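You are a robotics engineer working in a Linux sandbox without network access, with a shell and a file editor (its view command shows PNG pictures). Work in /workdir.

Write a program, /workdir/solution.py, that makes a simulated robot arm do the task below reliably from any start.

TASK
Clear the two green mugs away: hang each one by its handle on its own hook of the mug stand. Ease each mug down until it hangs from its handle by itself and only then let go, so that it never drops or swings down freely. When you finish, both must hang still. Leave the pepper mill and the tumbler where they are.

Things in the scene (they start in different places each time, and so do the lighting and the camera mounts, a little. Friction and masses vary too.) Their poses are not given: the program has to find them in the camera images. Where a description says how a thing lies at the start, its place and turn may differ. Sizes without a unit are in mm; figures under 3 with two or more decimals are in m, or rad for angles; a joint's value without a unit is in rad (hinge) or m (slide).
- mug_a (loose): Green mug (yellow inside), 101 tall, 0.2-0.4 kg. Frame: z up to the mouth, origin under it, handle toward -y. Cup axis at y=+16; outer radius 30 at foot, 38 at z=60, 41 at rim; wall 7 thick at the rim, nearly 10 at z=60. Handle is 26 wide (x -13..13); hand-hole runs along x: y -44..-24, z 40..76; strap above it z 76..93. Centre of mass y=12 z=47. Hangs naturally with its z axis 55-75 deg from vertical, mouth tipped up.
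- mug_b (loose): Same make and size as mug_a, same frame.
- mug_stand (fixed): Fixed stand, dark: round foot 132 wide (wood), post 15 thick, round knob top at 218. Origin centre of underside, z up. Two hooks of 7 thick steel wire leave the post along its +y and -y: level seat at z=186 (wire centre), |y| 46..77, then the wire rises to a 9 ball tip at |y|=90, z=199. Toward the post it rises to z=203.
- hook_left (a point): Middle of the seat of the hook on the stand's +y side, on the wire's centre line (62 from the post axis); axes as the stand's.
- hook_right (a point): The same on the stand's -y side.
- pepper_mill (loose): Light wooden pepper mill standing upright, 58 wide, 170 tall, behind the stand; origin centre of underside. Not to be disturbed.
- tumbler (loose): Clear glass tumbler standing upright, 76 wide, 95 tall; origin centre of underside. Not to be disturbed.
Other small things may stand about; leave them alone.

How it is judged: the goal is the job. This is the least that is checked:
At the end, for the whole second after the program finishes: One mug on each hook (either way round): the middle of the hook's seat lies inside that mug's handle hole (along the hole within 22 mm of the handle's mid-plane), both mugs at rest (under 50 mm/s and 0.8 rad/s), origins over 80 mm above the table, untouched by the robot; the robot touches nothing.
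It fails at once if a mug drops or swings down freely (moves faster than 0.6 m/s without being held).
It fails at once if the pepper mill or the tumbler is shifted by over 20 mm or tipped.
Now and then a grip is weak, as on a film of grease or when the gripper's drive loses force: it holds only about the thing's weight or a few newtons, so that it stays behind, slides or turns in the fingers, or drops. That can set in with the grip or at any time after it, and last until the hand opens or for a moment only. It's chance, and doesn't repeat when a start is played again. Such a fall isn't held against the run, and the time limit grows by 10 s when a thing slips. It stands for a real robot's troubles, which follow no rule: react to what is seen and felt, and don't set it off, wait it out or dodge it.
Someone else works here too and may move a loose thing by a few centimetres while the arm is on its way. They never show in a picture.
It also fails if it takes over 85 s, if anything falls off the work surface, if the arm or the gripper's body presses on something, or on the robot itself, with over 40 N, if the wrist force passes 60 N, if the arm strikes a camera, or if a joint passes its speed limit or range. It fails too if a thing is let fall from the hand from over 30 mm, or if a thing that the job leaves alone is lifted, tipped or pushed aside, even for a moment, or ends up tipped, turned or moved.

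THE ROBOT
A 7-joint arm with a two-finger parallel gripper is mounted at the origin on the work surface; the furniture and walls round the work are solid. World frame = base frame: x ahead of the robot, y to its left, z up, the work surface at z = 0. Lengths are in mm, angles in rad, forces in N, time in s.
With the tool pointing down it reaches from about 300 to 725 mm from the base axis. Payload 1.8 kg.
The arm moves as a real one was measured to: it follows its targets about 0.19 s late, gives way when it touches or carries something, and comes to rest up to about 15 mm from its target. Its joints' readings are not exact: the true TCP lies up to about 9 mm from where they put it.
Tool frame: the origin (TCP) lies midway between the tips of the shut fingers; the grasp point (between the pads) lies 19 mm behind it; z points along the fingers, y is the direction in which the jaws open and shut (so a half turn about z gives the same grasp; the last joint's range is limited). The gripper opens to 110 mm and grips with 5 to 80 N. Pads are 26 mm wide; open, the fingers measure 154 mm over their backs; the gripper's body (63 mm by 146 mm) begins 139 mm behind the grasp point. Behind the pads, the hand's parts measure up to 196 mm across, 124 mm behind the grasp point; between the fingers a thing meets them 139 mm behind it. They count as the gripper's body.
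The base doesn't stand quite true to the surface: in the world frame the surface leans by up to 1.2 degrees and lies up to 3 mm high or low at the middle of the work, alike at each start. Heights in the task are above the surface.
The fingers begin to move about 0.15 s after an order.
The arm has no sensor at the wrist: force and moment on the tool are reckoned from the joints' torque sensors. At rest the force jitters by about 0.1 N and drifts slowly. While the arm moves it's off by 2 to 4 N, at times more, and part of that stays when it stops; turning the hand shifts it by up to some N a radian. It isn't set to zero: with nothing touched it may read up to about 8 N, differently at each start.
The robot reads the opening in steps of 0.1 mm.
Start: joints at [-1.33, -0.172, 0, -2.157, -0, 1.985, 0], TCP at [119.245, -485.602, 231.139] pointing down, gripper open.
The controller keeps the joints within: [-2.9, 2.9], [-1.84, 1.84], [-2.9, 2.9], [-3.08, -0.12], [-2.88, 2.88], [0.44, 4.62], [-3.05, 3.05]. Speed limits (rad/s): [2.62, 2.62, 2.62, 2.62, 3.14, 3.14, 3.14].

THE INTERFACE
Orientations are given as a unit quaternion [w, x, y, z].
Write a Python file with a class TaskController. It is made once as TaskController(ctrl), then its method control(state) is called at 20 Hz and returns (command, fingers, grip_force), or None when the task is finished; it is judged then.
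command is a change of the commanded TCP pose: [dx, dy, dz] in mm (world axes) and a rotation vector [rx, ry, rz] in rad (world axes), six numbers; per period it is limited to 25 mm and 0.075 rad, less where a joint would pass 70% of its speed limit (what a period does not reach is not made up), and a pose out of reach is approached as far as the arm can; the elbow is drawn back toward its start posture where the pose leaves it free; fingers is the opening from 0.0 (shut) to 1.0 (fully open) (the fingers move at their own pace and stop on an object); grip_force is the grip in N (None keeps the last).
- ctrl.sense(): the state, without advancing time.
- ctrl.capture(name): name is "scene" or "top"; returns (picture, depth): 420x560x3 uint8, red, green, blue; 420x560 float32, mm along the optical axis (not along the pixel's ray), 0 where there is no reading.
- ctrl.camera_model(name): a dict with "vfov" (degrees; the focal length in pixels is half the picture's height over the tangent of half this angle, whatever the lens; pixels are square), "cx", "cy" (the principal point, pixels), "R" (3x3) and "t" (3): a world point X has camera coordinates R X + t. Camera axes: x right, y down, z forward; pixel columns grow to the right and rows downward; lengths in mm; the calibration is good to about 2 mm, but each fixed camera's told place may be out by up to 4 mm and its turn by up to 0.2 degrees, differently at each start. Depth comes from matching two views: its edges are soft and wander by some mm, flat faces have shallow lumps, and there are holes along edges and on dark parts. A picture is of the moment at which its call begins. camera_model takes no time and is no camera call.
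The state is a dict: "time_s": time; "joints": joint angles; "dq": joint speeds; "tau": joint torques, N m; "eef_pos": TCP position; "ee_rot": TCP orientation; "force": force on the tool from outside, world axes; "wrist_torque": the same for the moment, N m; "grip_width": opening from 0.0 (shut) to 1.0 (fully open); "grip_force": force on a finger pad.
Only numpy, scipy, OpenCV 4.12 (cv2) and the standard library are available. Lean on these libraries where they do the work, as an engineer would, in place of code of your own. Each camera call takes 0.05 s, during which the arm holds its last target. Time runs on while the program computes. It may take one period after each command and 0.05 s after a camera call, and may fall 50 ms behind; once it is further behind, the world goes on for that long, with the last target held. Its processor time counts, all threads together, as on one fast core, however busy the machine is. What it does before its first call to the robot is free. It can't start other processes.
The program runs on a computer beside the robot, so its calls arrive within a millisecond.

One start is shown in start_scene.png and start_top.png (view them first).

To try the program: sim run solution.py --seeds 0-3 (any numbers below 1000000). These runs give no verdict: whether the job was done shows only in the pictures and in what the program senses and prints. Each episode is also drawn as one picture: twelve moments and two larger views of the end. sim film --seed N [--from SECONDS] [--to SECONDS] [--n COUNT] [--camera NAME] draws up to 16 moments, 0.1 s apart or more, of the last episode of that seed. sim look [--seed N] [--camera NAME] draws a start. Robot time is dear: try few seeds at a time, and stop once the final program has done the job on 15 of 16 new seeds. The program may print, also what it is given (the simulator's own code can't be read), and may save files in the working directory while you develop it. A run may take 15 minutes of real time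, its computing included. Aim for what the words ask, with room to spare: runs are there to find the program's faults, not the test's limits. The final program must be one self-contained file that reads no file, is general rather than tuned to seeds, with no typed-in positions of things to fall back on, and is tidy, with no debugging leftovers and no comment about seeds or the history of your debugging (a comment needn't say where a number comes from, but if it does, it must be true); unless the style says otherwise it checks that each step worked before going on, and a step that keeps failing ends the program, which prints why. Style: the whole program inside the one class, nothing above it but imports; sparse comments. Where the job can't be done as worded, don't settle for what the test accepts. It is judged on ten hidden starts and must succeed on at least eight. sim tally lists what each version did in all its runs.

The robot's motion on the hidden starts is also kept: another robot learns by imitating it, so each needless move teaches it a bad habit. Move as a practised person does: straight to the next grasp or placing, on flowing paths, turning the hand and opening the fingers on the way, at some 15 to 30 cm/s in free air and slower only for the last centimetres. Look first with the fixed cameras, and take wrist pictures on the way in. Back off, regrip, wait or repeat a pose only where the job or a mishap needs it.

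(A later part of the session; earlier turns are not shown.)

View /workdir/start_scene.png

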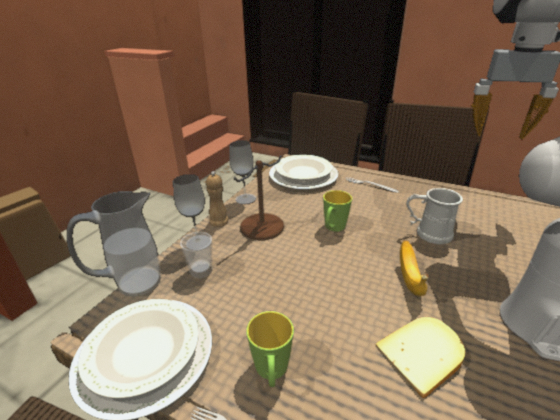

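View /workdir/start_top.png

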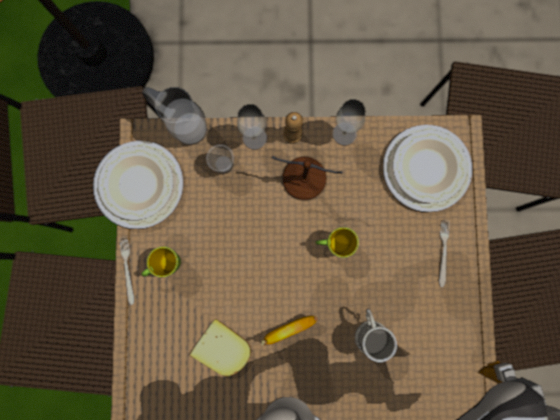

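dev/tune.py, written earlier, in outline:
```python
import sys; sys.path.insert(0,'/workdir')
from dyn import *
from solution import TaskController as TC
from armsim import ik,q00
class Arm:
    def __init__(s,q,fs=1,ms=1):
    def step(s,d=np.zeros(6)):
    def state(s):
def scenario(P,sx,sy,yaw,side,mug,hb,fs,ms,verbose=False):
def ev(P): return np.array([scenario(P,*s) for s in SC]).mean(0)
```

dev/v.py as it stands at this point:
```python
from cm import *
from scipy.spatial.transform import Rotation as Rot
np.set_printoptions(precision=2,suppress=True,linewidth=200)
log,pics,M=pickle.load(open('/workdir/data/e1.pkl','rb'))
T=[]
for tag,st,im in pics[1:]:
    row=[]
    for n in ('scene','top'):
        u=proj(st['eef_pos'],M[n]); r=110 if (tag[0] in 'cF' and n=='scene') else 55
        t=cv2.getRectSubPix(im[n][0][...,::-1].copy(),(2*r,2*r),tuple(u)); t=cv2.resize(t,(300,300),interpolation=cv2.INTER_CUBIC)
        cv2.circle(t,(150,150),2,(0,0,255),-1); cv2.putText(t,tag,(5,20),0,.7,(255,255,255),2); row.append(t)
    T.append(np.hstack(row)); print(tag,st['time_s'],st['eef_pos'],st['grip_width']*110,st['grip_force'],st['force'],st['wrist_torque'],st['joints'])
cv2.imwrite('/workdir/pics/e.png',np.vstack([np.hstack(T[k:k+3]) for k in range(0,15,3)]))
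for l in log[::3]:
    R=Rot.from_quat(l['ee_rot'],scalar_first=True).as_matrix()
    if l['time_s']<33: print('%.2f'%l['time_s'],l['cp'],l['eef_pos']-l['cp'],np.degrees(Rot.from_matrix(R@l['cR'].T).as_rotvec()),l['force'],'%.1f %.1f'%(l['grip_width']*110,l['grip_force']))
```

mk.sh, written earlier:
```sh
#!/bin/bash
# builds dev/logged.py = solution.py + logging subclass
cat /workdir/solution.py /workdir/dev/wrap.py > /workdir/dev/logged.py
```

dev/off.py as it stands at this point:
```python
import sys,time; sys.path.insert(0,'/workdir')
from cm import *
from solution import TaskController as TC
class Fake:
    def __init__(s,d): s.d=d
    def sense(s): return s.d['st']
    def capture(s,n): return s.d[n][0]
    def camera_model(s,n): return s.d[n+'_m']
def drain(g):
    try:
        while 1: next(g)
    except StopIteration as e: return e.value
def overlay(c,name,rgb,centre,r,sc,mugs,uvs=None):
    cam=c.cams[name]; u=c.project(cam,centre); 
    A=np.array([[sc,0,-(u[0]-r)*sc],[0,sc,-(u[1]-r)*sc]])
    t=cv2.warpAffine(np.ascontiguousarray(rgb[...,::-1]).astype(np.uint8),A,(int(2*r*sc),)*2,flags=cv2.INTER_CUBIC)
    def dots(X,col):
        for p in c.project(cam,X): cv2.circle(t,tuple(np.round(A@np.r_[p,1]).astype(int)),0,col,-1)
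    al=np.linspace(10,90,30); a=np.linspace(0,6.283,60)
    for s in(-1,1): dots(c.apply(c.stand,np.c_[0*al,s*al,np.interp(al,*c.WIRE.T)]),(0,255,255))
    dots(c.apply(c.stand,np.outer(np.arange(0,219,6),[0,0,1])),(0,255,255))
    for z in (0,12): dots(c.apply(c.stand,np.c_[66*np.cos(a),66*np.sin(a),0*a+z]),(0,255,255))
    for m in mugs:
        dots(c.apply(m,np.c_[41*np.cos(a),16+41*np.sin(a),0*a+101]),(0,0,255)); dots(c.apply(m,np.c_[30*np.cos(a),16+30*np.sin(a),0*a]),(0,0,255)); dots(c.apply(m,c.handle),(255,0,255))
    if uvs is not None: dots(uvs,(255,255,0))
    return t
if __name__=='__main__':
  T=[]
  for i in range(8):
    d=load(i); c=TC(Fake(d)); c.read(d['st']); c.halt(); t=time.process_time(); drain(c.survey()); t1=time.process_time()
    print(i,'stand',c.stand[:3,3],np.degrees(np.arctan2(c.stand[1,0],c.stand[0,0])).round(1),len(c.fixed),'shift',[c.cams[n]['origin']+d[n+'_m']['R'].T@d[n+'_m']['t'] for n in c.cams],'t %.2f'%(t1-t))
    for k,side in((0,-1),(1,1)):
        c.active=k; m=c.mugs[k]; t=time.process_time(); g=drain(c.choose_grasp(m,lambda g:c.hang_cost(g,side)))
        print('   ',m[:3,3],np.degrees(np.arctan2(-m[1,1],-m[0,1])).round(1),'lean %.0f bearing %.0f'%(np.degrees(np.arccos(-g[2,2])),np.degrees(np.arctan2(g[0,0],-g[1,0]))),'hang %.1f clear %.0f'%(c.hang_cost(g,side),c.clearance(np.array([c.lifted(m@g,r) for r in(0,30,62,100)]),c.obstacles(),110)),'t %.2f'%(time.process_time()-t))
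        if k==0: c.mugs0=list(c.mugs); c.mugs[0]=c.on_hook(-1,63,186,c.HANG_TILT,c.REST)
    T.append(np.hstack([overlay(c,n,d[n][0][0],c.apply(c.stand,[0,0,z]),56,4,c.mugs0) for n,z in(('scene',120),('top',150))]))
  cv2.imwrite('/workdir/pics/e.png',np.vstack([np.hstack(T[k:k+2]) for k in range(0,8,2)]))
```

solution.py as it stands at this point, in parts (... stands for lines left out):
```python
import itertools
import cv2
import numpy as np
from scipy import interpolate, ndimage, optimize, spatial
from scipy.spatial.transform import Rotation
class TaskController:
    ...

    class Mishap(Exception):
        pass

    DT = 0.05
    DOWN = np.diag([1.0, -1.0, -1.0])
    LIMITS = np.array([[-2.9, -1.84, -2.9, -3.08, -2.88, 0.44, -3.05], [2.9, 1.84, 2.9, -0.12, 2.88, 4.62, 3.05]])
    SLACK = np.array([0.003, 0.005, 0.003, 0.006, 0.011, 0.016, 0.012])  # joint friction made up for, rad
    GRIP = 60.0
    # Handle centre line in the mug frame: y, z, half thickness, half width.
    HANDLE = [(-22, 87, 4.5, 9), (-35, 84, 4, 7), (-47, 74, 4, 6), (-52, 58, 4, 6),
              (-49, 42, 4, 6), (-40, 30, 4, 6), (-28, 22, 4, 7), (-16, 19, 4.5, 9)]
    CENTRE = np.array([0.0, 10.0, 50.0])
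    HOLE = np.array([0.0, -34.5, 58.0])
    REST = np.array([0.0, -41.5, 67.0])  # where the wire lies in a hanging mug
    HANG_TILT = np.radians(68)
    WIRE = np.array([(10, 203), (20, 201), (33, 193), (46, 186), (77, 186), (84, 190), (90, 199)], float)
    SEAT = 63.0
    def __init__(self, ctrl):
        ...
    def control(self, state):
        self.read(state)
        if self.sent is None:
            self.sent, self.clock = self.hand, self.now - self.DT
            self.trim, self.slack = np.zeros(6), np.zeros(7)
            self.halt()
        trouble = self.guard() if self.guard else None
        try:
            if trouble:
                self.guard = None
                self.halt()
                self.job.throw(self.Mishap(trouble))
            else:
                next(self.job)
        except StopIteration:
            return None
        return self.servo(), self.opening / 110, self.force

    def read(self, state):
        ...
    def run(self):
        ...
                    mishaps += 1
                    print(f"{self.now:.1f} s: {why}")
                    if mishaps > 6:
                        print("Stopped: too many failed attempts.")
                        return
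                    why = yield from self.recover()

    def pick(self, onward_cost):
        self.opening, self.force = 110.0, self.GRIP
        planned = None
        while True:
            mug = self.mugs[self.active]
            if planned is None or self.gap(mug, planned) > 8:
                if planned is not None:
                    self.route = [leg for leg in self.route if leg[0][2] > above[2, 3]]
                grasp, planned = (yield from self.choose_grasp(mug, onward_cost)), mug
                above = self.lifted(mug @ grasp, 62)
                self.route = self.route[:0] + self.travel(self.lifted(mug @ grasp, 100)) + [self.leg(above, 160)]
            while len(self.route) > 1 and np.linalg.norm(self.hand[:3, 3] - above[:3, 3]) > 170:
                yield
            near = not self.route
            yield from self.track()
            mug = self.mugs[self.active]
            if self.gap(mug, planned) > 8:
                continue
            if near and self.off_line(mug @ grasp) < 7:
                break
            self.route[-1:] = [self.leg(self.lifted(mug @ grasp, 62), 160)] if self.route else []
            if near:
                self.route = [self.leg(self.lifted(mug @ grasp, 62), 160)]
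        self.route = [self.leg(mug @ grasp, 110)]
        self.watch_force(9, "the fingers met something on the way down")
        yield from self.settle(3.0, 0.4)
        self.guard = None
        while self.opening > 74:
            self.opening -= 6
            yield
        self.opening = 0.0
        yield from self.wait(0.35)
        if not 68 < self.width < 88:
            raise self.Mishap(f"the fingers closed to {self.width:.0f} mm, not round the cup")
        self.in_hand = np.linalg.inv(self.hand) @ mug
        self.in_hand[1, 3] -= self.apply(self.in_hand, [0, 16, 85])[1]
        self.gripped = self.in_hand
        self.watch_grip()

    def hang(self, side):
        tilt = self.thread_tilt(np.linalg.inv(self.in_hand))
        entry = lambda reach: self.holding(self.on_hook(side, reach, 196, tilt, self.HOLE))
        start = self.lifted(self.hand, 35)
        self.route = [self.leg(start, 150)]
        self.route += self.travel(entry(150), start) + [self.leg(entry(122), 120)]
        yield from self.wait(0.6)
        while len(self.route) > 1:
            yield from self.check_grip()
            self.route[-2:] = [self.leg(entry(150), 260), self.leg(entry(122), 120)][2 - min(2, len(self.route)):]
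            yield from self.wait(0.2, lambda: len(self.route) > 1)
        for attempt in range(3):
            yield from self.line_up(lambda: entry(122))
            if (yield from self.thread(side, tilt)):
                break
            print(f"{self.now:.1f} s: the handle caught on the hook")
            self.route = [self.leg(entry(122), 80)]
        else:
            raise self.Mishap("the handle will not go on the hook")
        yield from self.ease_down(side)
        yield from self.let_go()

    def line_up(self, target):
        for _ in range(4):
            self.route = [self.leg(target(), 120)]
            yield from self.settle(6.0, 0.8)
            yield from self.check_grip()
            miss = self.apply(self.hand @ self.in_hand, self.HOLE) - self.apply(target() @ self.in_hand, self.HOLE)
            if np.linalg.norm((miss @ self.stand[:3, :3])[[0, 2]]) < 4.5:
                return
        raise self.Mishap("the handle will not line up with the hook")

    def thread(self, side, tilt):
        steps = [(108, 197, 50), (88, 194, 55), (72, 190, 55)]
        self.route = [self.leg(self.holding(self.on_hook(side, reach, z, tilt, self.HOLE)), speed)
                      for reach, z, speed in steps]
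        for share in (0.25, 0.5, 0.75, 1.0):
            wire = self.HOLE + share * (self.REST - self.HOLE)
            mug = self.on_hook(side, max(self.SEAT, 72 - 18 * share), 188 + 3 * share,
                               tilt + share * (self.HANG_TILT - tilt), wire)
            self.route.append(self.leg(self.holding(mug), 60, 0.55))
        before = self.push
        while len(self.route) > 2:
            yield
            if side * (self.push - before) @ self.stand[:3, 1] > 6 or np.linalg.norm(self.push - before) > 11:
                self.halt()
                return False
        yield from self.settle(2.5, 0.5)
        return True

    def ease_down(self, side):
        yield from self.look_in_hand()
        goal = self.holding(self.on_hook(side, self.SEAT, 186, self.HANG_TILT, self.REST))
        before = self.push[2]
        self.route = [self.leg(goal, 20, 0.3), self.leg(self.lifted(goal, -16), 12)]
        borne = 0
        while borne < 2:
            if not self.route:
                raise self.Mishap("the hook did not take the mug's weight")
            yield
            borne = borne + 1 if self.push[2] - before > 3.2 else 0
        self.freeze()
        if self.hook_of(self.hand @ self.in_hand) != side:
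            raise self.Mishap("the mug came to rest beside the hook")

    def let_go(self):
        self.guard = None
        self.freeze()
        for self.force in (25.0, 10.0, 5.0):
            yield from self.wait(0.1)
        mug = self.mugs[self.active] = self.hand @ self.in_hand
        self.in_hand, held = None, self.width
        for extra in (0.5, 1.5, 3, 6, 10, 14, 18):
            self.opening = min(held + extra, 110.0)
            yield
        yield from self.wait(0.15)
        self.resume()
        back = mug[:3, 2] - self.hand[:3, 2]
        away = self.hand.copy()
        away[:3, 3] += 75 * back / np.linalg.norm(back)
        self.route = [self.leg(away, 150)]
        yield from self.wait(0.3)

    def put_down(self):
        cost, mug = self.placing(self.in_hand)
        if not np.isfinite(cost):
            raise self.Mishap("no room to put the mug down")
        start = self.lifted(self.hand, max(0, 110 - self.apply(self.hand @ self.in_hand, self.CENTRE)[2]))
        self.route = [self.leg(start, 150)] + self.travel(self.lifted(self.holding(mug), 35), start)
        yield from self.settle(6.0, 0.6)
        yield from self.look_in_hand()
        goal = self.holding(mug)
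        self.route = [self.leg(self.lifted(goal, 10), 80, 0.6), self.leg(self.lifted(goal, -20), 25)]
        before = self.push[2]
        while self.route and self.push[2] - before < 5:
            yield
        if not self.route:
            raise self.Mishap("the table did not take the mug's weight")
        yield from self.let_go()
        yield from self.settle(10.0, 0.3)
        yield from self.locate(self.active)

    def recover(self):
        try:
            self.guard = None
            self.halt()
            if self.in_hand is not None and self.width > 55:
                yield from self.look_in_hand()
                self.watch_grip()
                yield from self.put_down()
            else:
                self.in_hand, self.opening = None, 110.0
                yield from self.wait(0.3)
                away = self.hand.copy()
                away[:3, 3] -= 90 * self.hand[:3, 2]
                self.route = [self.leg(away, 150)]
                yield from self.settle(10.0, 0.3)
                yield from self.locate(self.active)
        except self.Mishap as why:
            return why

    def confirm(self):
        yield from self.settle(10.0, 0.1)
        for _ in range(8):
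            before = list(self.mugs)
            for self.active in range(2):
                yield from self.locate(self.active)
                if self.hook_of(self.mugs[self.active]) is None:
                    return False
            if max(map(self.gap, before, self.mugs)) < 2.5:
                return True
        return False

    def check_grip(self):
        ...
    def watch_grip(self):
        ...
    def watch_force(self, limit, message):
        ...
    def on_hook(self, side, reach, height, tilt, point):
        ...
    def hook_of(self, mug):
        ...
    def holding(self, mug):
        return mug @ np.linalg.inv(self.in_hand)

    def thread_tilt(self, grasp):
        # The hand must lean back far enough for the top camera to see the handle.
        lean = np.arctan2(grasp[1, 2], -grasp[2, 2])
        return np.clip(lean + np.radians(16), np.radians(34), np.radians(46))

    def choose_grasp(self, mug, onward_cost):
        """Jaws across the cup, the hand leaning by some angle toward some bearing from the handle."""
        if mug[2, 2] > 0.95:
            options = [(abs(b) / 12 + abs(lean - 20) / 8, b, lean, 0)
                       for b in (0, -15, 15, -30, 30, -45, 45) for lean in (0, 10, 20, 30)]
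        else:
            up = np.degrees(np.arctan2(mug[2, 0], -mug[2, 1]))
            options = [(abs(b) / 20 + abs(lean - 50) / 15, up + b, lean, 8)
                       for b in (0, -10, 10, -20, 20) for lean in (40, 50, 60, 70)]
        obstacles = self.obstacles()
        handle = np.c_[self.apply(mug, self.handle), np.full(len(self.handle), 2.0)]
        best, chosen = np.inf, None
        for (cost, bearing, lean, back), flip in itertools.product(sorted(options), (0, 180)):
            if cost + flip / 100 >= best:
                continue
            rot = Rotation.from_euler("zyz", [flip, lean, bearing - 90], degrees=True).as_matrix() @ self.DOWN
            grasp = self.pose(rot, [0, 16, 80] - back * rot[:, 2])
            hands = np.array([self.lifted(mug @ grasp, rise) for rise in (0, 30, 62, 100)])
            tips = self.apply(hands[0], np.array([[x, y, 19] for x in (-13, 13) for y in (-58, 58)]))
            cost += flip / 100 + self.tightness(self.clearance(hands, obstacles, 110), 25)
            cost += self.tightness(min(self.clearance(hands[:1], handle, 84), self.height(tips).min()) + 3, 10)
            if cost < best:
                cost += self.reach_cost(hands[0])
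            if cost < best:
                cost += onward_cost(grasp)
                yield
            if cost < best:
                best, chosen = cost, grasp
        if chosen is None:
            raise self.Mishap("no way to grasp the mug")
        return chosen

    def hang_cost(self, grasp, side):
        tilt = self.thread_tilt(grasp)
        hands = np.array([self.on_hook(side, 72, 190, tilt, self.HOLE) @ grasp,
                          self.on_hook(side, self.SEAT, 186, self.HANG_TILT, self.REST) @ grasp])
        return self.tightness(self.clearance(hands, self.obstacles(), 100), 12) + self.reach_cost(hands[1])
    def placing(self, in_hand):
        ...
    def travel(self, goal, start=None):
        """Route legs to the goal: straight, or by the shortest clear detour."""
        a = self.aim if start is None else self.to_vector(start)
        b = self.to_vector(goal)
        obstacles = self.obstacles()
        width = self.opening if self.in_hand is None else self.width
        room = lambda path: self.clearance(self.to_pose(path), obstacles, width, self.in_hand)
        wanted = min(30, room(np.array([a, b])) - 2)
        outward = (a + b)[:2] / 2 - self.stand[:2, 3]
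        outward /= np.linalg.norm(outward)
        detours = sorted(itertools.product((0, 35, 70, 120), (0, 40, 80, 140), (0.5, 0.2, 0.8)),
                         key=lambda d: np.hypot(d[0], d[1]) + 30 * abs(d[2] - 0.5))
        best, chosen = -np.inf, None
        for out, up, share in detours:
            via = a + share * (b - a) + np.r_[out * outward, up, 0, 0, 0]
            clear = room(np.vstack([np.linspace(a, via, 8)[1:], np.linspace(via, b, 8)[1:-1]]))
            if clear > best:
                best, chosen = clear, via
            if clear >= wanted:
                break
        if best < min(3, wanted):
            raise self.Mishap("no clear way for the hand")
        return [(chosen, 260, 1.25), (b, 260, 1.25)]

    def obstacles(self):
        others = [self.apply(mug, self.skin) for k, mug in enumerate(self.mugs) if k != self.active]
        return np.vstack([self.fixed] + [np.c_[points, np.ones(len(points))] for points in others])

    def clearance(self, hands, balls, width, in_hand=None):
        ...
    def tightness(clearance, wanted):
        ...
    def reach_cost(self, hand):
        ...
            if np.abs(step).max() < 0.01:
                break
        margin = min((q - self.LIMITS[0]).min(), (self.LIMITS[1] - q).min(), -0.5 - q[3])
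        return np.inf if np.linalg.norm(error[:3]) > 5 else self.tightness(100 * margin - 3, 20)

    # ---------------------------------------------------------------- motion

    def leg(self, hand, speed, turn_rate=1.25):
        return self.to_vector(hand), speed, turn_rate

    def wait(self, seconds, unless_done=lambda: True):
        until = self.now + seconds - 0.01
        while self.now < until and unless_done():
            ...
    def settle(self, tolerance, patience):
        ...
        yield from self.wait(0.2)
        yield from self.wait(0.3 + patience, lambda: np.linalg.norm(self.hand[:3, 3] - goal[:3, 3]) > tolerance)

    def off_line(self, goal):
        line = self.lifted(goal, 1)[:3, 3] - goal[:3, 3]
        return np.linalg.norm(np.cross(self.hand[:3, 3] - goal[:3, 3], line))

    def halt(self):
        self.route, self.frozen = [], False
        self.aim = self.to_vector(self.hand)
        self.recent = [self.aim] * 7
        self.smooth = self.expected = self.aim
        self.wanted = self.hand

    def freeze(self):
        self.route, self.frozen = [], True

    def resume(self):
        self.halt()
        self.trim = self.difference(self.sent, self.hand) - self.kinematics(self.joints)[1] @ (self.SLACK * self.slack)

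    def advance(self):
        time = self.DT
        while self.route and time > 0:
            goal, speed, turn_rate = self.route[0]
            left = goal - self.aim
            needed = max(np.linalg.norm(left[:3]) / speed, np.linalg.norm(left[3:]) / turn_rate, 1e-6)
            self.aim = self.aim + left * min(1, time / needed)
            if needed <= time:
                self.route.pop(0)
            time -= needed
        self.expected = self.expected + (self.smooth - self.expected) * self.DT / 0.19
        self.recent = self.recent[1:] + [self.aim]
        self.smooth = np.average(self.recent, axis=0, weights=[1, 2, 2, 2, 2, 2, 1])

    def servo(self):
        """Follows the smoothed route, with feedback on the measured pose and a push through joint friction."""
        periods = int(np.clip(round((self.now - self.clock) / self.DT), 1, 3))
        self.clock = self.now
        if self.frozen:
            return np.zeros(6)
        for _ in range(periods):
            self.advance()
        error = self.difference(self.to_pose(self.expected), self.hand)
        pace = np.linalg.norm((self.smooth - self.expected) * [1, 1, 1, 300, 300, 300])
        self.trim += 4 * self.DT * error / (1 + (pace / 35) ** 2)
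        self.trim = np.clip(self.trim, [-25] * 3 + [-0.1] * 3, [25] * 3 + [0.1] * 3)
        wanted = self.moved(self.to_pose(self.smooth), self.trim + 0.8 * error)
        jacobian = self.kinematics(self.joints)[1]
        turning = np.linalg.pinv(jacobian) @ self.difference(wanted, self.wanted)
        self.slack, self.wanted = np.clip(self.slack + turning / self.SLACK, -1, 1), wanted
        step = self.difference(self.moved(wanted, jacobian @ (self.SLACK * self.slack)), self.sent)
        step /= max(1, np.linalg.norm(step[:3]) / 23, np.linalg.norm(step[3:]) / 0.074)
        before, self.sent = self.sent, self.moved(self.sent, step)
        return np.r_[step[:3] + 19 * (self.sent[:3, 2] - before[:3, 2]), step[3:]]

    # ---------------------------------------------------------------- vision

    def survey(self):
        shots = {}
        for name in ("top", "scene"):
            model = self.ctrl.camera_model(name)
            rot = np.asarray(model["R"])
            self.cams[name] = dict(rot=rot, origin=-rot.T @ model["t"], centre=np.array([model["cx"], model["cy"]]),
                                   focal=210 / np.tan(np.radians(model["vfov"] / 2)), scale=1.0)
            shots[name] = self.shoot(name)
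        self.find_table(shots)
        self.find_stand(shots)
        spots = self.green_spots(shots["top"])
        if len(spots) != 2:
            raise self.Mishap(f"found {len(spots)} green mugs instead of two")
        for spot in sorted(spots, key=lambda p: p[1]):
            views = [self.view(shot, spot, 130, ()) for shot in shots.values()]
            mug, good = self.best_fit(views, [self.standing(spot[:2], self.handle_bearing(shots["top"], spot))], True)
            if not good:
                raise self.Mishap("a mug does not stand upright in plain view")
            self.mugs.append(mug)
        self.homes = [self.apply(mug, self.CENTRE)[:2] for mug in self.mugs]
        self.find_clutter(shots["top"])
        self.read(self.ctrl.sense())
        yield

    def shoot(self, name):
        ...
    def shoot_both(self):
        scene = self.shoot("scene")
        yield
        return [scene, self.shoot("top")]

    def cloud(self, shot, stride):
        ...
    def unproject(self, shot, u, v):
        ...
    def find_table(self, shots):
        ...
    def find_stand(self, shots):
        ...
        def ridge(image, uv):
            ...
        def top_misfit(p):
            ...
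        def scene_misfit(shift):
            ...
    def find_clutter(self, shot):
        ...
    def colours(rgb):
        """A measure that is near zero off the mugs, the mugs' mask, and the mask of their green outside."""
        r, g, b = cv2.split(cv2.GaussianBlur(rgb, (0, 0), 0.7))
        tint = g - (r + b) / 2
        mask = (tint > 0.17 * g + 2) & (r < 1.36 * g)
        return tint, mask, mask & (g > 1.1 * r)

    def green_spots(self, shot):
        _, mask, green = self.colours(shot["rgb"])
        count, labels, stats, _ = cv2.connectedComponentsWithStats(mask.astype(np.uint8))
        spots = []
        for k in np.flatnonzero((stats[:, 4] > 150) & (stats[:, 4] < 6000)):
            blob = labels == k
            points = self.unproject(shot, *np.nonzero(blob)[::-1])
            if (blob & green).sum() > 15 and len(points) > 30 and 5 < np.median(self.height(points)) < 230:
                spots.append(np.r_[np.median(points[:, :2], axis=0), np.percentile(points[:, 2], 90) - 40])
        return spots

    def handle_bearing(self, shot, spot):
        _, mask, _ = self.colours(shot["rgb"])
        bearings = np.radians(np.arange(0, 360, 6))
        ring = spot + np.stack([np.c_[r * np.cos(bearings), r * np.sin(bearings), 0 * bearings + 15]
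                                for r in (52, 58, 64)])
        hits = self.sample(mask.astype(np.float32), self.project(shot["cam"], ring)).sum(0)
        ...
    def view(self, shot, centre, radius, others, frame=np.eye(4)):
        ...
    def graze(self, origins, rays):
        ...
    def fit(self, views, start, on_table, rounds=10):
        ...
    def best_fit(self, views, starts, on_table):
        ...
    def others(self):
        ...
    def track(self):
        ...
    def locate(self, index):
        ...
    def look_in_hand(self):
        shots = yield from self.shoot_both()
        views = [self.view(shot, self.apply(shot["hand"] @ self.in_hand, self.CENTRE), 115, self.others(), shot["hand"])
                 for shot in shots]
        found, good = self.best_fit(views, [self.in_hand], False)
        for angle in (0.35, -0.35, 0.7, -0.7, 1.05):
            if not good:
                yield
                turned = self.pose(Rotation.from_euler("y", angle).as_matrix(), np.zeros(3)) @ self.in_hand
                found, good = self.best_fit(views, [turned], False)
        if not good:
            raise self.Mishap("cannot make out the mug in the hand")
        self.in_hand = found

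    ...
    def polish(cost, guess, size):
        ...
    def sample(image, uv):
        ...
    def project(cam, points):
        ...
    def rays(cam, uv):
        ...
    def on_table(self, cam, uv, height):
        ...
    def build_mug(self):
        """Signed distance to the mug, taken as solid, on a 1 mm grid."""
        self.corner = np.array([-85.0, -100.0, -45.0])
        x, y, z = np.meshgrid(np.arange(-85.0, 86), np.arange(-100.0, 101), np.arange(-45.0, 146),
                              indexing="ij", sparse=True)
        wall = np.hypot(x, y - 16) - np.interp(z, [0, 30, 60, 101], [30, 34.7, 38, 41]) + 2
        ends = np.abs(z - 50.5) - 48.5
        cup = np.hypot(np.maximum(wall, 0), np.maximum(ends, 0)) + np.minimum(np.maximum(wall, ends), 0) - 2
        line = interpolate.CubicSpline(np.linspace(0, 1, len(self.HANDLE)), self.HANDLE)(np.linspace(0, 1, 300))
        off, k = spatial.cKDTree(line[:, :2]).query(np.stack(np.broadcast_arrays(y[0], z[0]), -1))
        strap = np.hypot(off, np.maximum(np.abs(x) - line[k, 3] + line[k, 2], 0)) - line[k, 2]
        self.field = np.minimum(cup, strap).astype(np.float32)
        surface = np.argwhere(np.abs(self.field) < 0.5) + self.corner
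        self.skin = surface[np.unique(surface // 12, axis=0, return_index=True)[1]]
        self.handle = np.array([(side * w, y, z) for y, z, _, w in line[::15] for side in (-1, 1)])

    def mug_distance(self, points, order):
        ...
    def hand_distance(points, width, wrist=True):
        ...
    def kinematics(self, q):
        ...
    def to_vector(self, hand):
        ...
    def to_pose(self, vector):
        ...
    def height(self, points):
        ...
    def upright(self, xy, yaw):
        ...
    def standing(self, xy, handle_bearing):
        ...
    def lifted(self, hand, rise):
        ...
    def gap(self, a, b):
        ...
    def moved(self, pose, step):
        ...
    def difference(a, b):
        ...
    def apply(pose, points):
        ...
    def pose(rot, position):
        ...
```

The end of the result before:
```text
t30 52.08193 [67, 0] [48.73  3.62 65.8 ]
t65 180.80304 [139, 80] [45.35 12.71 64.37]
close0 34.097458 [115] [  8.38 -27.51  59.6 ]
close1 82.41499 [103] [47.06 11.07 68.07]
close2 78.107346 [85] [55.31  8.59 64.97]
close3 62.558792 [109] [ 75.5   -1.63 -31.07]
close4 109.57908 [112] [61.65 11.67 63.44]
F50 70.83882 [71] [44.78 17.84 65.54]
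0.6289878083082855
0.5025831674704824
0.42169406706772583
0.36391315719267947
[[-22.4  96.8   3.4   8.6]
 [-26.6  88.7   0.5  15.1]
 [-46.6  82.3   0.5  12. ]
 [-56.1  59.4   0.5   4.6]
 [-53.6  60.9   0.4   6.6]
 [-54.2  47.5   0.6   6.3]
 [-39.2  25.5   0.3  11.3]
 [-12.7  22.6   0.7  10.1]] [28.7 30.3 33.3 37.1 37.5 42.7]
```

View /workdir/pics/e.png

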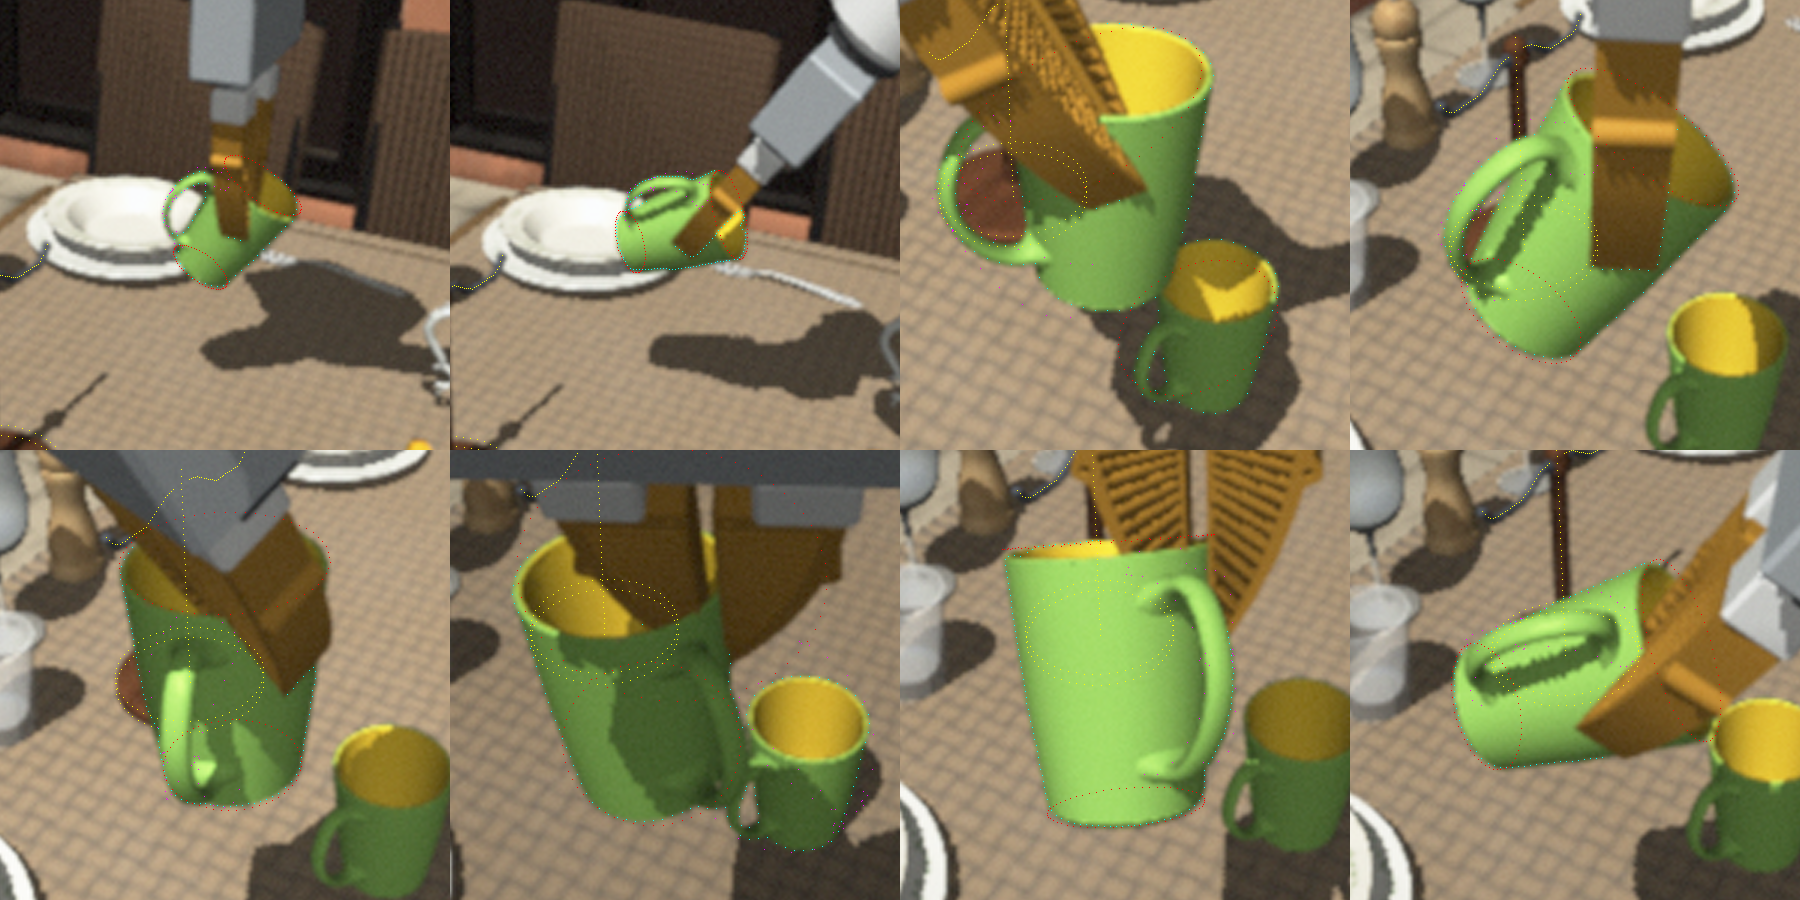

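```bash
cd /workdir; cat > dev/v.py <<'E'
from tune import *
np.set_printoptions(precision=1)
scenario([0.85, 0.075, 3.0, 0.56, 0.011, 7.6, 0.68, 75, 0.45],*SC[0],verbose=True)
E
OMP_NUM_THREADS=1 python3 dev/v.py
```

```text
[[ 0.   0.   0.   0.   0.   0.6  0.8 -0.2]
 [ 0.  -0.2 -0.2  0.1  0.1  4.8  3.6 -1.1]
 [ 0.  -0.2 -1.5  0.1  0.3  7.2  6.3 -1.2]
 [ 0.   2.5 -1.1 -0.9  0.8  6.8  6.7 -1.6]
 [ 0.   4.3 -1.1 -0.2  0.3  7.9  5.5 -2.1]
 [ 0.   3.9  1.1  0.7  0.4  8.6  6.2 -1.7]
 [ 0.   2.8  0.9  0.8  0.5  7.6  6.7 -1.2]
 [ 0.   3.3  1.4 -0.   0.5  7.9  5.8 -1.4]
 [ 0.   2.7  2.  -0.   0.5  8.4  6.4 -1.9]
 [ 0.   2.   2.3  0.4  0.4  8.5  5.7 -2.3]
 [ 0.   0.5  3.2  1.9  0.4  9.2  5.9 -1.9]
 [ 0.  -2.   4.2  1.6  0.4  8.6  6.3  0. ]
 [ 0.  -2.8  4.1  0.4  0.4  5.4  7.9 -2.1]
 [ 0.   0.3  3.   0.8  0.5  7.5  6.2 -1. ]
 [ 0.  -0.   3.2 -0.8  0.5  9.2  6.2 -1.5]
 [ 0.  -1.4  3.4 -0.   0.4  5.5  4.8 -3.9]
 [ 0.  -1.   3.7  0.9  0.5  4.3  0.9 -6.9]
 [ 1.  -0.8  3.4 -0.1  0.9 -0.   0.8 -4. ]
 [ 1.  -4.8  2.7 -1.8  0.9  0.2 -0.2 -1.8]
 [ 1.  -0.8  2.  -0.9  0.3 -1.8  0.5 -4.9]
 [ 1.   0.3  0.1  1.2  0.3  1.2  0.2 -6.1]
 [ 1.  -0.3 -0.2  2.   0.3 -1.  -0.3 -5.1]
 [ 1.   0.7  0.4  0.6  0.2  0.4 -0.1 -2.9]
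 [ 1.  -0.2  0.1 -0.6  0.3 -0.1  0.4 -0.6]
 [ 1.   0.4 -0.1 -0.9  0.3 -0.4 -0.3  0.2]
 [ 1.   0.4  0.1 -0.3  0.2  0.1  0.1 -0.4]
 [ 1.   0.3 -0.2 -0.2  0.2 -0.1  0.3  0.4]
 [ 1.   0.2 -0.6 -0.8  0.2 -0.2  0.5  0.4]
 [ 0.   0.1 -0.9 -1.3  0.3 -0.8  0.7  3.8]
 [ 0.  -0.9 -0.8 -3.4  0.4  0.1  0.1  7.1]
 [ 0.   0.6  0.7 -6.3  0.3 -0.3  2.7  6. ]
 [ 0.   1.5  0.4 -4.6  0.5  6.9  7.1  1.5]
 [ 0.   2.9  1.  -0.4  0.5  5.2  6.4  3.4]
 [ 0.   1.5  2.4 -0.5  0.4  3.7  6.6  5.2]
 [ 0.   3.3  2.3 -2.2  0.3  4.9  8.   3.8]
 [ 0.   1.4  0.9 -1.7  0.4  4.9  6.4  3.5]
 [ 0.   1.7  1.6 -1.1  0.5  1.8  6.2  2.3]
 [ 0.   0.6  0.3 -1.8  0.8  1.5  5.8  0.7]
 [ 0.  -1.4 -0.7 -2.3  1.1 -0.1  1.6 -0.2]
 [ 0.  -1.7  0.5 -2.2  0.9  0.1 -0.5  0.3]
 [ 2.  -1.6  0.7 -2.7  0.6  0.1  0.6  0.2]
 [ 2.  -1.2 -0.2 -2.2  0.3  0.1 -0.4  0.2]
 [ 2.  -1.   0.7 -1.7  0.3  0.1  0.   0.2]
 [ 2.  -0.8  1.1 -1.3  0.2 -0.1  1.7  0.3]
 [ 2.  -0.6  0.8 -1.1  0.2 -0.3  1.9  0.2]
 [ 2.  -0.   1.  -0.8  0.3 -0.4  2.4 -0.3]
 [ 2.   0.5  0.1 -0.3  0.2 -0.3  2.9 -0.6]
 [ 2.   0.7 -0.2  0.5  0.2  0.1  2.2 -0.8]
 [ 2.   0.7 -0.3  1.2  0.2  0.5  2.8 -1.1]
 [ 2.   0.1 -0.5  1.7  0.2  0.1  1.8 -1. ]
 [ 2.  -1.5 -0.7  1.   0.3  1.2  1.2 -1.6]
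 [ 2.   1.8 -1.2  0.9  0.3 -2.4  0.9 -1.3]
 [ 2.   4.3  0.2 -2.   0.2  2.3 -0.4  0.1]
 [ 2.   2.7 -0.1 -2.3  0.1 -0.   2.3 -3.5]
 [ 2.   3.2 -2.2  1.4  0.5  1.6 -0.6 -1.4]
 [ 2.   1.9  1.   0.5  0.3  0.4 -1.7 -0.4]
 [ 2.   3.2  8.7 -1.4  1.2  1.9 -5.6  0. ]
 [ 2.   1.2 12.8 -3.2  1.9  1.8  2.4 -1.4]
 [ 2.  -1.2  6.3 -2.6  0.5  1.   2.   0.6]
 [ 2.  -3.3  4.2 -5.   0.6  0.5 -0.6  0.2]
 [ 2.  -2.4  0.5 -1.7  0.6  0.   1.7 -0.7]
 [ 2.  -1.7 -3.7  0.3  0.5  0.4  0.5  0.1]
 [ 2.  -1.6 -3.6  0.6  0.5  0.4  0.6 -0.2]
 [ 2.  -1.5 -3.2  0.7  0.4  0.5  0.3 -0.6]
 [ 2.  -1.6 -2.4  0.6  0.3  0.8  0.  -0.2]
 [ 2.  -2.  -1.5 -0.8  0.3  0.4 -0.7 -0.5]
 [ 2.  -1.3  0.  -0.1  0.1  0.  -0.1 -1.2]
 [ 2.  -0.6 -0.2  0.7  0.1  0.   0.4 -0.8]
 [ 2.  -0.1 -0.6  1.2  0.1 -0.1 -0.2 -0.4]]
```

```bash
cd /workdir; cat > dev/ed.py <<'E'
import re
def sub(name_from,name_to,new,path='/workdir/solution.py'):
    t=open(path).read()
    a=t.index('    def %s('%name_from); b=t.index(name_to if name_to.startswith(' ') else '    def %s('%name_to,a+5)
    open(path,'w').write(t[:a]+new.lstrip('\n').rstrip()+'\n\n'+t[b:])
def rep(a,b,path='/workdir/solution.py'):
    t=open(path).read(); assert t.count(a)==1,(t.count(a),a); open(path,'w').write(t.replace(a,b))
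E
cat > dev/e1.py <<'E'
from ed import *
rep('''    SLACK = np.array([0.003, 0.005, 0.003, 0.006, 0.011, 0.016, 0.012])  # joint friction made up for, rad
''','''    STIFFNESS = np.array([35, 12, 42, 39, 25, 27, 6.0])  # N m/rad
    FRICTION = np.array([0.32, 0.5, 0.5, 0.76, 0.46, 0.56, 0.19])  # the part made up for, N m
''')
rep("self.trim, self.slack = np.zeros(6), np.zeros(7)","self.trim, self.sliding = np.zeros(6), np.zeros(7)")
rep("(-22, 87, 4.5, 9), (-35, 84, 4, 7), (-47, 74, 4, 6), (-52, 58, 4, 6),","(-22, 87, 4.5, 11), (-35, 84, 4, 7.5), (-47, 74, 4, 6.5), (-52, 58, 4, 6.5),")
rep("(-49, 42, 4, 6), (-40, 30, 4, 6), (-28, 22, 4, 7), (-16, 19, 4.5, 9)]","(-49, 42, 4, 6.5), (-40, 30, 4, 6.5), (-28, 22, 4, 7), (-16, 19, 4.5, 10)]")
rep("[30, 34.7, 38, 41]) + 2","[30, 34.4, 38, 41.3]) + 1")
rep("ends = np.abs(z - 50.5) - 48.5","ends = np.abs(z - 50.5) - 49.5")
rep("np.minimum(np.maximum(wall, ends), 0) - 2","np.minimum(np.maximum(wall, ends), 0) - 1")
sub('pick','put_down','''
    def pick(self, onward_cost):
        self.opening, self.force = 110.0, self.GRIP
        aimed = self.mugs[self.active]
        grasp = self.choose_grasp(aimed, onward_cost)
        self.route = self.approach(aimed @ grasp)
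        deadline, descending = self.now + 15, False
        looks = self.watch_table()
        while not descending or self.hand[2, 3] > (aimed @ grasp)[2, 3] + 34:
            next(looks)
            mug = self.mugs[self.active]
            goal = mug @ grasp
            if self.gap(mug, aimed) > 8 or self.stopped:
                if descending:
                    self.halt()
                if self.grasp_cost(mug, grasp) > 4 or mug[2, 2] * aimed[2, 2] < 0.9:
                    grasp = self.choose_grasp(mug, onward_cost)
                aimed, descending, self.stopped = mug, False, False
                self.route = self.approach(mug @ grasp)
            elif len(self.route) <= 1:
                ready = self.off_line(goal) < 8 and np.linalg.norm(self.seen_from[:3, 3] - goal[:3, 3]) < 135
                if ready and not descending:
                    descending = True
                    self.watch_force(9, "the fingers met something on the way down")
                self.route = [self.leg(goal if descending else self.lifted(goal, 64), 120)]
            if self.now > deadline:
                raise self.Mishap("cannot get the fingers round the mug")
            yield
        yield from self.settle(4.0, 0.4)
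        self.guard = None
        while self.opening > 76:
            self.opening -= 7
            yield
        self.opening = 0.0
        yield from self.wait(0.3)
        if not 68 < self.width < 88:
            raise self.Mishap(f"the fingers closed to {self.width:.0f} mm, not round the cup")
        self.in_hand = np.linalg.inv(self.hand) @ mug
        self.in_hand[1, 3] -= self.apply(self.in_hand, [0, 16, 85])[1]
        self.gripped = self.in_hand
        self.watch_grip()

    def approach(self, goal):
        close = self.off_line(goal) < 60 and self.hand[2, 3] < goal[2, 3] + 110
        if close and np.linalg.norm(self.difference(goal, self.hand)[3:]) < 0.5:
            clear = self.lifted(self.hand, goal[2, 3] + 64 - self.hand[2, 3])
            return [self.leg(clear, 120), self.leg(self.lifted(goal, 64), 120)]
        return self.travel(self.lifted(goal, 100)) + [self.leg(self.lifted(goal, 64), 160)]

    def hang(self, side):
        tilt = self.thread_tilt(np.linalg.inv(self.in_hand))
        entry = lambda reach: self.holding(self.on_hook(side, reach, 196, tilt, self.HOLE))
        start = self.lifted(self.hand, 35)
        self.route = [self.leg(start, 150)] + self.travel(entry(145), start) + [self.leg(entry(118), 110)]
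        for _ in range(3):
            yield from self.line_up(entry)
            if (yield from self.thread(side, tilt)):
                yield from self.ease_down(side)
                yield from self.let_go()
                return
            print(f"{self.now:.1f} s: the handle caught on the hook")
        raise self.Mishap("the handle will not go on the hook")

    def line_up(self, entry):
        looks = self.watch_hand()
        deadline = self.now + 9
        while self.now < deadline:
            next(looks)
            goal = entry(118)
            if len(self.route) == 2:
                self.route[0] = self.leg(entry(145), self.route[0][1])
            self.route[-1:] = [self.leg(goal, 110)]
            miss, seen = (self.stand[:3, :3].T @ (self.apply(hand @ self.in_hand, self.HOLE)
                                                  - self.apply(goal @ self.in_hand, self.HOLE))
                          for hand in (self.hand, self.seen_from))
            if np.hypot(miss[0], miss[2]) < 4 and abs(miss[1]) < 25 and np.linalg.norm(seen) < 35:
                return
            yield
        raise self.Mishap("the handle will not line up with the hook")

    def thread(self, side, tilt):
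        steps = [(106, 197, 60), (88, 194, 55), (72, 190, 55)]
        self.route = [self.leg(self.holding(self.on_hook(side, reach, z, tilt, self.HOLE)), speed)
                      for reach, z, speed in steps]
        for share in (0.25, 0.5, 0.75, 1.0):
            wire = self.HOLE + share * (self.REST - self.HOLE)
            mug = self.on_hook(side, max(self.SEAT, 72 - 18 * share), 188 + 3 * share,
                               tilt + share * (self.HANG_TILT - tilt), wire)
            self.route.append(self.leg(self.holding(mug), 60, 0.45))
        before = self.push
        while len(self.route) > 2:
            yield
            if side * (self.push - before) @ self.stand[:3, 1] > 6 or np.linalg.norm(self.push - before) > 11:
                self.halt()
                self.seen_from = np.eye(4)
                return False
        while self.route:
            yield
        yield from self.wait(0.2)
        return True

    def ease_down(self, side):
        yield from self.look_in_hand()
        goal = self.holding(self.on_hook(side, self.SEAT, 186, self.HANG_TILT, self.REST))
        before = self.push[2]
        self.route = [self.leg(goal, 20, 0.3), self.leg(self.lifted(goal, -16), 12)]
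        borne = 0
        while borne < 2:
            if not self.route:
                raise self.Mishap("the hook did not take the mug's weight")
            yield
            borne = borne + 1 if self.push[2] - before > 3.2 else 0
        self.freeze()
        if self.hook_of(self.hand @ self.in_hand) != side:
            raise self.Mishap("the mug came to rest beside the hook")

    def let_go(self):
        self.guard = None
        self.freeze()
        for self.force in (25.0, 10.0, 5.0):
            yield from self.wait(0.1)
        mug = self.mugs[self.active] = self.hand @ self.in_hand
        self.in_hand, held = None, self.width
        for extra in (0.5, 1.5, 3, 6, 10, 14, 18):
            self.opening = min(held + extra, 110.0)
            yield
        yield from self.wait(0.1)
        self.resume()
        back = mug[:3, 2] - self.hand[:3, 2]
        self.route = [self.leg(self.pose(self.hand[:3, :3], self.hand[:3, 3] + 80 * back / np.linalg.norm(back)), 160)]
        yield from self.wait(0.5)
''')
sub('check_grip','watch_grip','''
    def watch_table(self):
        """Keeps the mugs' poses up to date while the hand is on its way."""
        self.seen_from, self.stopped = np.eye(4), False
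        unchecked = [k for k, mug in enumerate(self.mugs) if self.hook_of(mug)]
        while True:
            distances = [np.linalg.norm(self.apply(mug, self.CENTRE) - self.hand[:3, 3]) for mug in self.mugs]
            if distances[self.active] < 230:
                yield from self.locate(self.active)
            elif unchecked and distances[unchecked[0]] > 130:
                yield from self.locate(unchecked.pop())
            yield

    def watch_hand(self):
        self.seen_from = np.eye(4)
        yield from self.wait(0.6)
        while True:
            yield from self.look_in_hand()
            turn = Rotation.from_matrix(self.in_hand[:3, :3] @ self.gripped[:3, :3].T).magnitude()
            if turn > np.radians(14) or self.gap(self.in_hand, self.gripped) > 26:
                raise self.Mishap("the mug slipped in the fingers")
            yield from self.wait(0.3 if len(self.route) > 2 else 0.05)
''')
rep('''            for self.active in range(2):
                yield from self.locate(self.active)
                if self.hook_of(self.mugs[self.active]) is None:
''','''            for k in range(2):
                yield from self.locate(k)
                if self.hook_of(self.mugs[k]) is None:
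''')
sub('choose_grasp','hang_cost','''
    def choose_grasp(self, mug, onward_cost):
        """Jaws across the cup, the hand leaning by some angle toward some bearing from the handle."""
        if mug[2, 2] > 0.95:
            options = [(abs(b) / 12 + abs(lean - 20) / 8, b, lean, 0)
                       for b in (0, -15, 15, -30, 30, -45, 45) for lean in (0, 10, 20, 30)]
        else:
            up = np.degrees(np.arctan2(mug[2, 0], -mug[2, 1]))
            options = [(abs(b) / 20 + abs(lean - 50) / 15, up + b, lean, 8)
                       for b in (0, -10, 10, -20, 20) for lean in (40, 50, 60, 70)]
        best, chosen = np.inf, None
        for (cost, bearing, lean, back), flip in itertools.product(sorted(options), (0, 180)):
            rot = Rotation.from_euler("zyz", [flip, lean, bearing - 90], degrees=True).as_matrix() @ self.DOWN
            grasp = self.pose(rot, [0, 16, 80] - back * rot[:, 2])
            if cost < best:
                cost += self.grasp_cost(mug, grasp)
            if cost < best:
                cost += onward_cost(grasp)
            if cost < best:
                best, chosen = cost, grasp
        if chosen is None:
            raise self.Mishap("no way to grasp the mug")
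        return chosen

    def grasp_cost(self, mug, grasp):
        hands = np.array([self.lifted(mug @ grasp, rise) for rise in (0, 30, 64, 100)])
        tips = self.apply(hands[0], [[x, y, 19] for x in (-13, 13) for y in (-58, 58)])
        handle = np.c_[self.apply(mug, self.handle), np.full(len(self.handle), 2.0)]
        cost = self.tightness(self.clearance(hands, self.obstacles(), 110), 25)
        cost += self.tightness(min(self.clearance(hands[:1], handle, 84), self.height(tips).min()) + 3, 10)
        return cost + self.reach_cost(hands[0]) if np.isfinite(cost) else cost
''')
rep("return [(chosen, 260, 1.25), (b, 260, 1.25)]","return [(chosen, 260, 1.2), (b, 240, 1.1)]")
rep("def leg(self, hand, speed, turn_rate=1.25)","def leg(self, hand, speed, turn_rate=1.1)")
sub('wait','settle','''
    def wait(self, seconds, needed=lambda: True):
        until = self.now + seconds - 0.01
        while self.now < until and needed():
            yield
''')
sub('halt','    # ------','''
    def halt(self):
        self.route, self.frozen, self.stopped = [], False, True
        self.aim = self.smooth = self.expected = self.to_vector(self.hand)
        self.recent = [self.aim] * 7
        self.rate, self.error, self.lead = np.zeros(6), np.zeros(6), self.moved(self.hand, self.trim)

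    def freeze(self):
        self.route, self.frozen = [], True

    def resume(self):
        self.trim = self.difference(self.sent, self.hand) - self.friction_offset(self.kinematics(self.joints)[1])
        self.halt()

    def advance(self):
        """One period along the route, and where the lagging arm should be by now."""
        for _ in range(2):
            self.rate = self.rate + self.DT / 2 * (58 * (self.recent_smooth - self.expected) - 10.3 * self.rate)
            self.expected = self.expected + self.DT / 2 * self.rate
        time = self.DT
        while self.route and time > 0:
            goal, speed, turn_rate = self.route[0]
            left = goal - self.aim
            needed = max(np.linalg.norm(left[:3]) / speed, np.linalg.norm(left[3:]) / turn_rate, 1e-6)
            self.aim = self.aim + left * min(1, time / needed)
            if needed <= time:
                self.route.pop(0)
            time -= needed
        self.recent = self.recent[1:] + [self.aim]
        self.recent_smooth = self.smooth
        self.smooth = np.average(self.recent, axis=0, weights=[1, 2, 2, 2, 2, 2, 1])

    def servo(self):
        """Follows the smoothed route, with feedback on the measured pose and a push through joint friction."""
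        periods = int(np.clip(round((self.now - self.clock) / self.DT), 1, 3))
        self.clock = self.now
        if self.frozen:
            return np.zeros(6)
        for _ in range(periods):
            self.advance()
        error = self.difference(self.to_pose(self.expected), self.hand)
        change, self.error = (error - self.error) / (periods * self.DT), error
        pace = np.linalg.norm(self.rate * [1, 1, 1, 300, 300, 300])
        limit = np.repeat([25, 0.1], 3)
        self.trim = np.clip(self.trim + 3 * periods * self.DT * error / (1 + (pace / 75) ** 2), -limit, limit)

        reference, jacobian = self.to_pose(self.smooth), self.kinematics(self.joints)[1]
        lead = self.moved(reference, self.trim + 0.4 * error)
        turning = np.linalg.pinv(jacobian) @ self.difference(lead, self.lead)
        self.sliding, self.lead = np.clip(self.sliding + turning / 0.011, -1, 1), lead
        wanted = self.moved(reference, self.trim + 0.7 * error + 0.065 * change + self.friction_offset(jacobian))

        step = self.difference(wanted, self.sent)
        step /= max(1, np.linalg.norm(step[:3]) / 23, np.linalg.norm(step[3:]) / 0.074)
        before, self.sent = self.sent, self.moved(self.sent, step)
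        return np.r_[step[:3] + 19 * (self.sent[:3, 2] - before[:3, 2]), step[3:]]

    def friction_offset(self, jacobian):
        flange = np.vstack([(jacobian[:3] - np.cross(jacobian[3:].T, 222 * self.hand[:3, 2]).T) / 1000, jacobian[3:]])
        stiffness = np.diag(self.STIFFNESS) + flange.T * np.repeat([400, 16.5], 3) @ flange
        return jacobian @ np.linalg.solve(stiffness, self.FRICTION * self.sliding)
''')
rep("self.aim = self.smooth = self.expected = ","self.aim = self.smooth = self.recent_smooth = self.expected = ")
rep('''        scene = self.shoot("scene")
        yield
        return [scene, self.shoot("top")]''','''        top = self.shoot("top")
        yield from self.wait(0.1)
        return [top, self.shoot("scene")]''')
sub('others','look_in_hand','''
    def others(self, index):
        return [mug for k, mug in enumerate(self.mugs) if k != index]

    def locate(self, index):
        """Updates the pose of a mug that is not held; stops to search if it is not near where it was."""
        mug = self.mugs[index]
        for attempt in range(4):
            shots = yield from self.shoot_both()
            views = [self.view(shot, self.apply(mug, self.CENTRE), 125, self.others(index)) for shot in shots]
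            found, good = self.best_fit(views, [mug], mug[2, 2] > 0.999 and attempt < 2)
            if not good and attempt:
                self.halt()
                found, good = yield from self.search(shots, index)
            if good:
                self.mugs[index], self.seen_from = found, shots[1]["hand"]
                return
            yield
        raise self.Mishap("cannot find the mug")

    def search(self, shots, index):
        for spot in [spot for shot in shots for spot in self.green_spots(shot, self.others(index))]:
            views = [self.view(shot, spot, 130, self.others(index)) for shot in shots]
            angles = np.radians(np.arange(0, 360, 45))
            starts = [self.standing(spot[:2], angle) for angle in angles]
            starts += [self.on_hook(side, self.SEAT, 186, self.HANG_TILT, self.REST) for side in (-1, 1)]
            for angle, roll in itertools.product(angles, (-64, 64)):
                rot = Rotation.from_euler("zxz", [np.radians(roll), np.radians(84), angle]).as_matrix()
                starts.append(self.pose(rot, spot - rot @ self.CENTRE))
            rough = []
            for start in starts:
                rough.append(self.fit(views, start, False, 7))
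                yield
            rough.sort(key=lambda found: -found[1])
            found, good = self.best_fit(views, [found[0] for found in rough[:3]], False)
            if good and found[2, 2] > 0.99 and abs(self.height(found[:3, 3])) < 7:
                bearing = np.arctan2(-found[1, 1], -found[0, 1])
                found, good = self.best_fit(views, [self.standing(self.apply(found, self.CENTRE)[:2], bearing)], True)
            if good:
                return found, True
        return None, False
''')
rep("115, self.others(), shot[\"hand\"])\n                 for shot in shots]","115,\n                           self.others(self.active), shot[\"hand\"]) for shot in shots]")
rep("        self.in_hand = found\n","        self.in_hand, self.seen_from = found, shots[1][\"hand\"]\n")
rep("others = [self.apply(mug, self.skin) for k, mug in enumerate(self.mugs) if k != self.active]","others = [self.apply(mug, self.skin) for mug in self.others(self.active)]")
sub('green_spots','handle_bearing','''
    def green_spots(self, shot, known):
        """Rough centres of the mugs in a picture, leaving out known ones."""
        _, mask, green = self.colours(shot["rgb"])
        _, labels, stats, _ = cv2.connectedComponentsWithStats(mask.astype(np.uint8))
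        spots = []
        for k in np.flatnonzero((stats[:, 4] > 150) & (stats[:, 4] < 9000)):
            blob = labels == k
            points = self.unproject(shot, *np.nonzero(blob)[::-1])
            for mug in known:
                points = points[self.mug_distance(self.apply(np.linalg.inv(mug), points), 0) > 20]
            if (blob & green).sum() > 15 and len(points) > 120 and 5 < np.median(self.height(points)) < 230:
                spots.append(np.r_[np.median(points[:, :2], axis=0), np.percentile(points[:, 2], 90) - 36])
        return spots
''')
rep('self.green_spots(shots["top"])','self.green_spots(shots["top"], ())')
E
cd dev; python3 e1.py; cd ..; sed -i 's/g=drain(c.choose_grasp(m,lambda g:c.hang_cost(g,side)))/g=c.choose_grasp(m,lambda g:c.hang_cost(g,side))/; s/c.read(d\[.st.\]); c.halt();/c.read(d["st"]); c.trim=np.zeros(6); c.halt();/' dev/off.py; OMP_NUM_THREADS=1 python3 dev/off.py | head -9; dev/mk.sh; sim run dev/logged.py --seeds 2
```

```text
0 stand [580.44  78.71  -0.44] -15.5 1068 shift [array([-4.61, -1.29, -0.52]), array([2.95, 0.83, 1.22])] t 0.12
    [ 610.44 -102.77   -2.81] 131.4 lean 20 bearing 15 hang 1.2 clear 32 t 0.05
    [419.73 336.92   7.93] 54.4 lean 20 bearing -15 hang 0.7 clear 50 t 0.04
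1 stand [628.32 103.91   0.07] 25.7 1106 shift [array([0.64, 0.64, 0.14]), array([-0.41, -0.41,  0.22])] t 0.14
    [ 503.36 -337.13   -6.37] 65.8 lean 20 bearing 15 hang 0.3 clear 48 t 0.06
    [468.96 143.05   3.59] 88.9 lean 20 bearing -30 hang 0.0 clear 26 t 0.07
2 stand [629.78  72.68  -2.24] -6.0 1066 shift [array([-3.1 ,  1.4 , -0.35]), array([ 1.98, -0.9 ,  3.12])] t 0.14
    [ 472.12 -189.79   -5.01] 37.5 lean 20 bearing 15 hang 0.3 clear 50 t 0.06
    [401.19 200.75   3.35] 69.1 lean 20 bearing -15 hang 0.7 clear 50 t 0.05
seed 2: ran (17.27 s, 0.17 s of it while the program computed)
  peaks (forces smoothed over 0.04 s; joint_speed as a share of its limit): {'wrist_N': 10.01, 'joint_speed': 0.7}; upsets: ['mug_a was moved 19 mm at 2.3 s']
  printed:
    9.7 s: cannot make out the mug in the hand
    10.2 s: cannot make out the mug in the hand
    10.6 s: cannot make out the mug in the hand
    11.1 s: cannot make out the mug in the hand
    11.5 s: cannot make out the mug in the hand
    12.0 s: cannot make out the mug in the hand
    15.9 s: the table did not take the mug's weight
    Stopped: too many failed attempts.
    log 629_72 t=15.9
      mug hook None tilt 1.4 seat in mug [ 183.2 -313.4  182.3]
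      mug hook None tilt 1.1 seat in mug [-243.5  -21.6  184.9]
seed 2 drawn, picture: /workdir/pics/film_11_2.png
1 run
```

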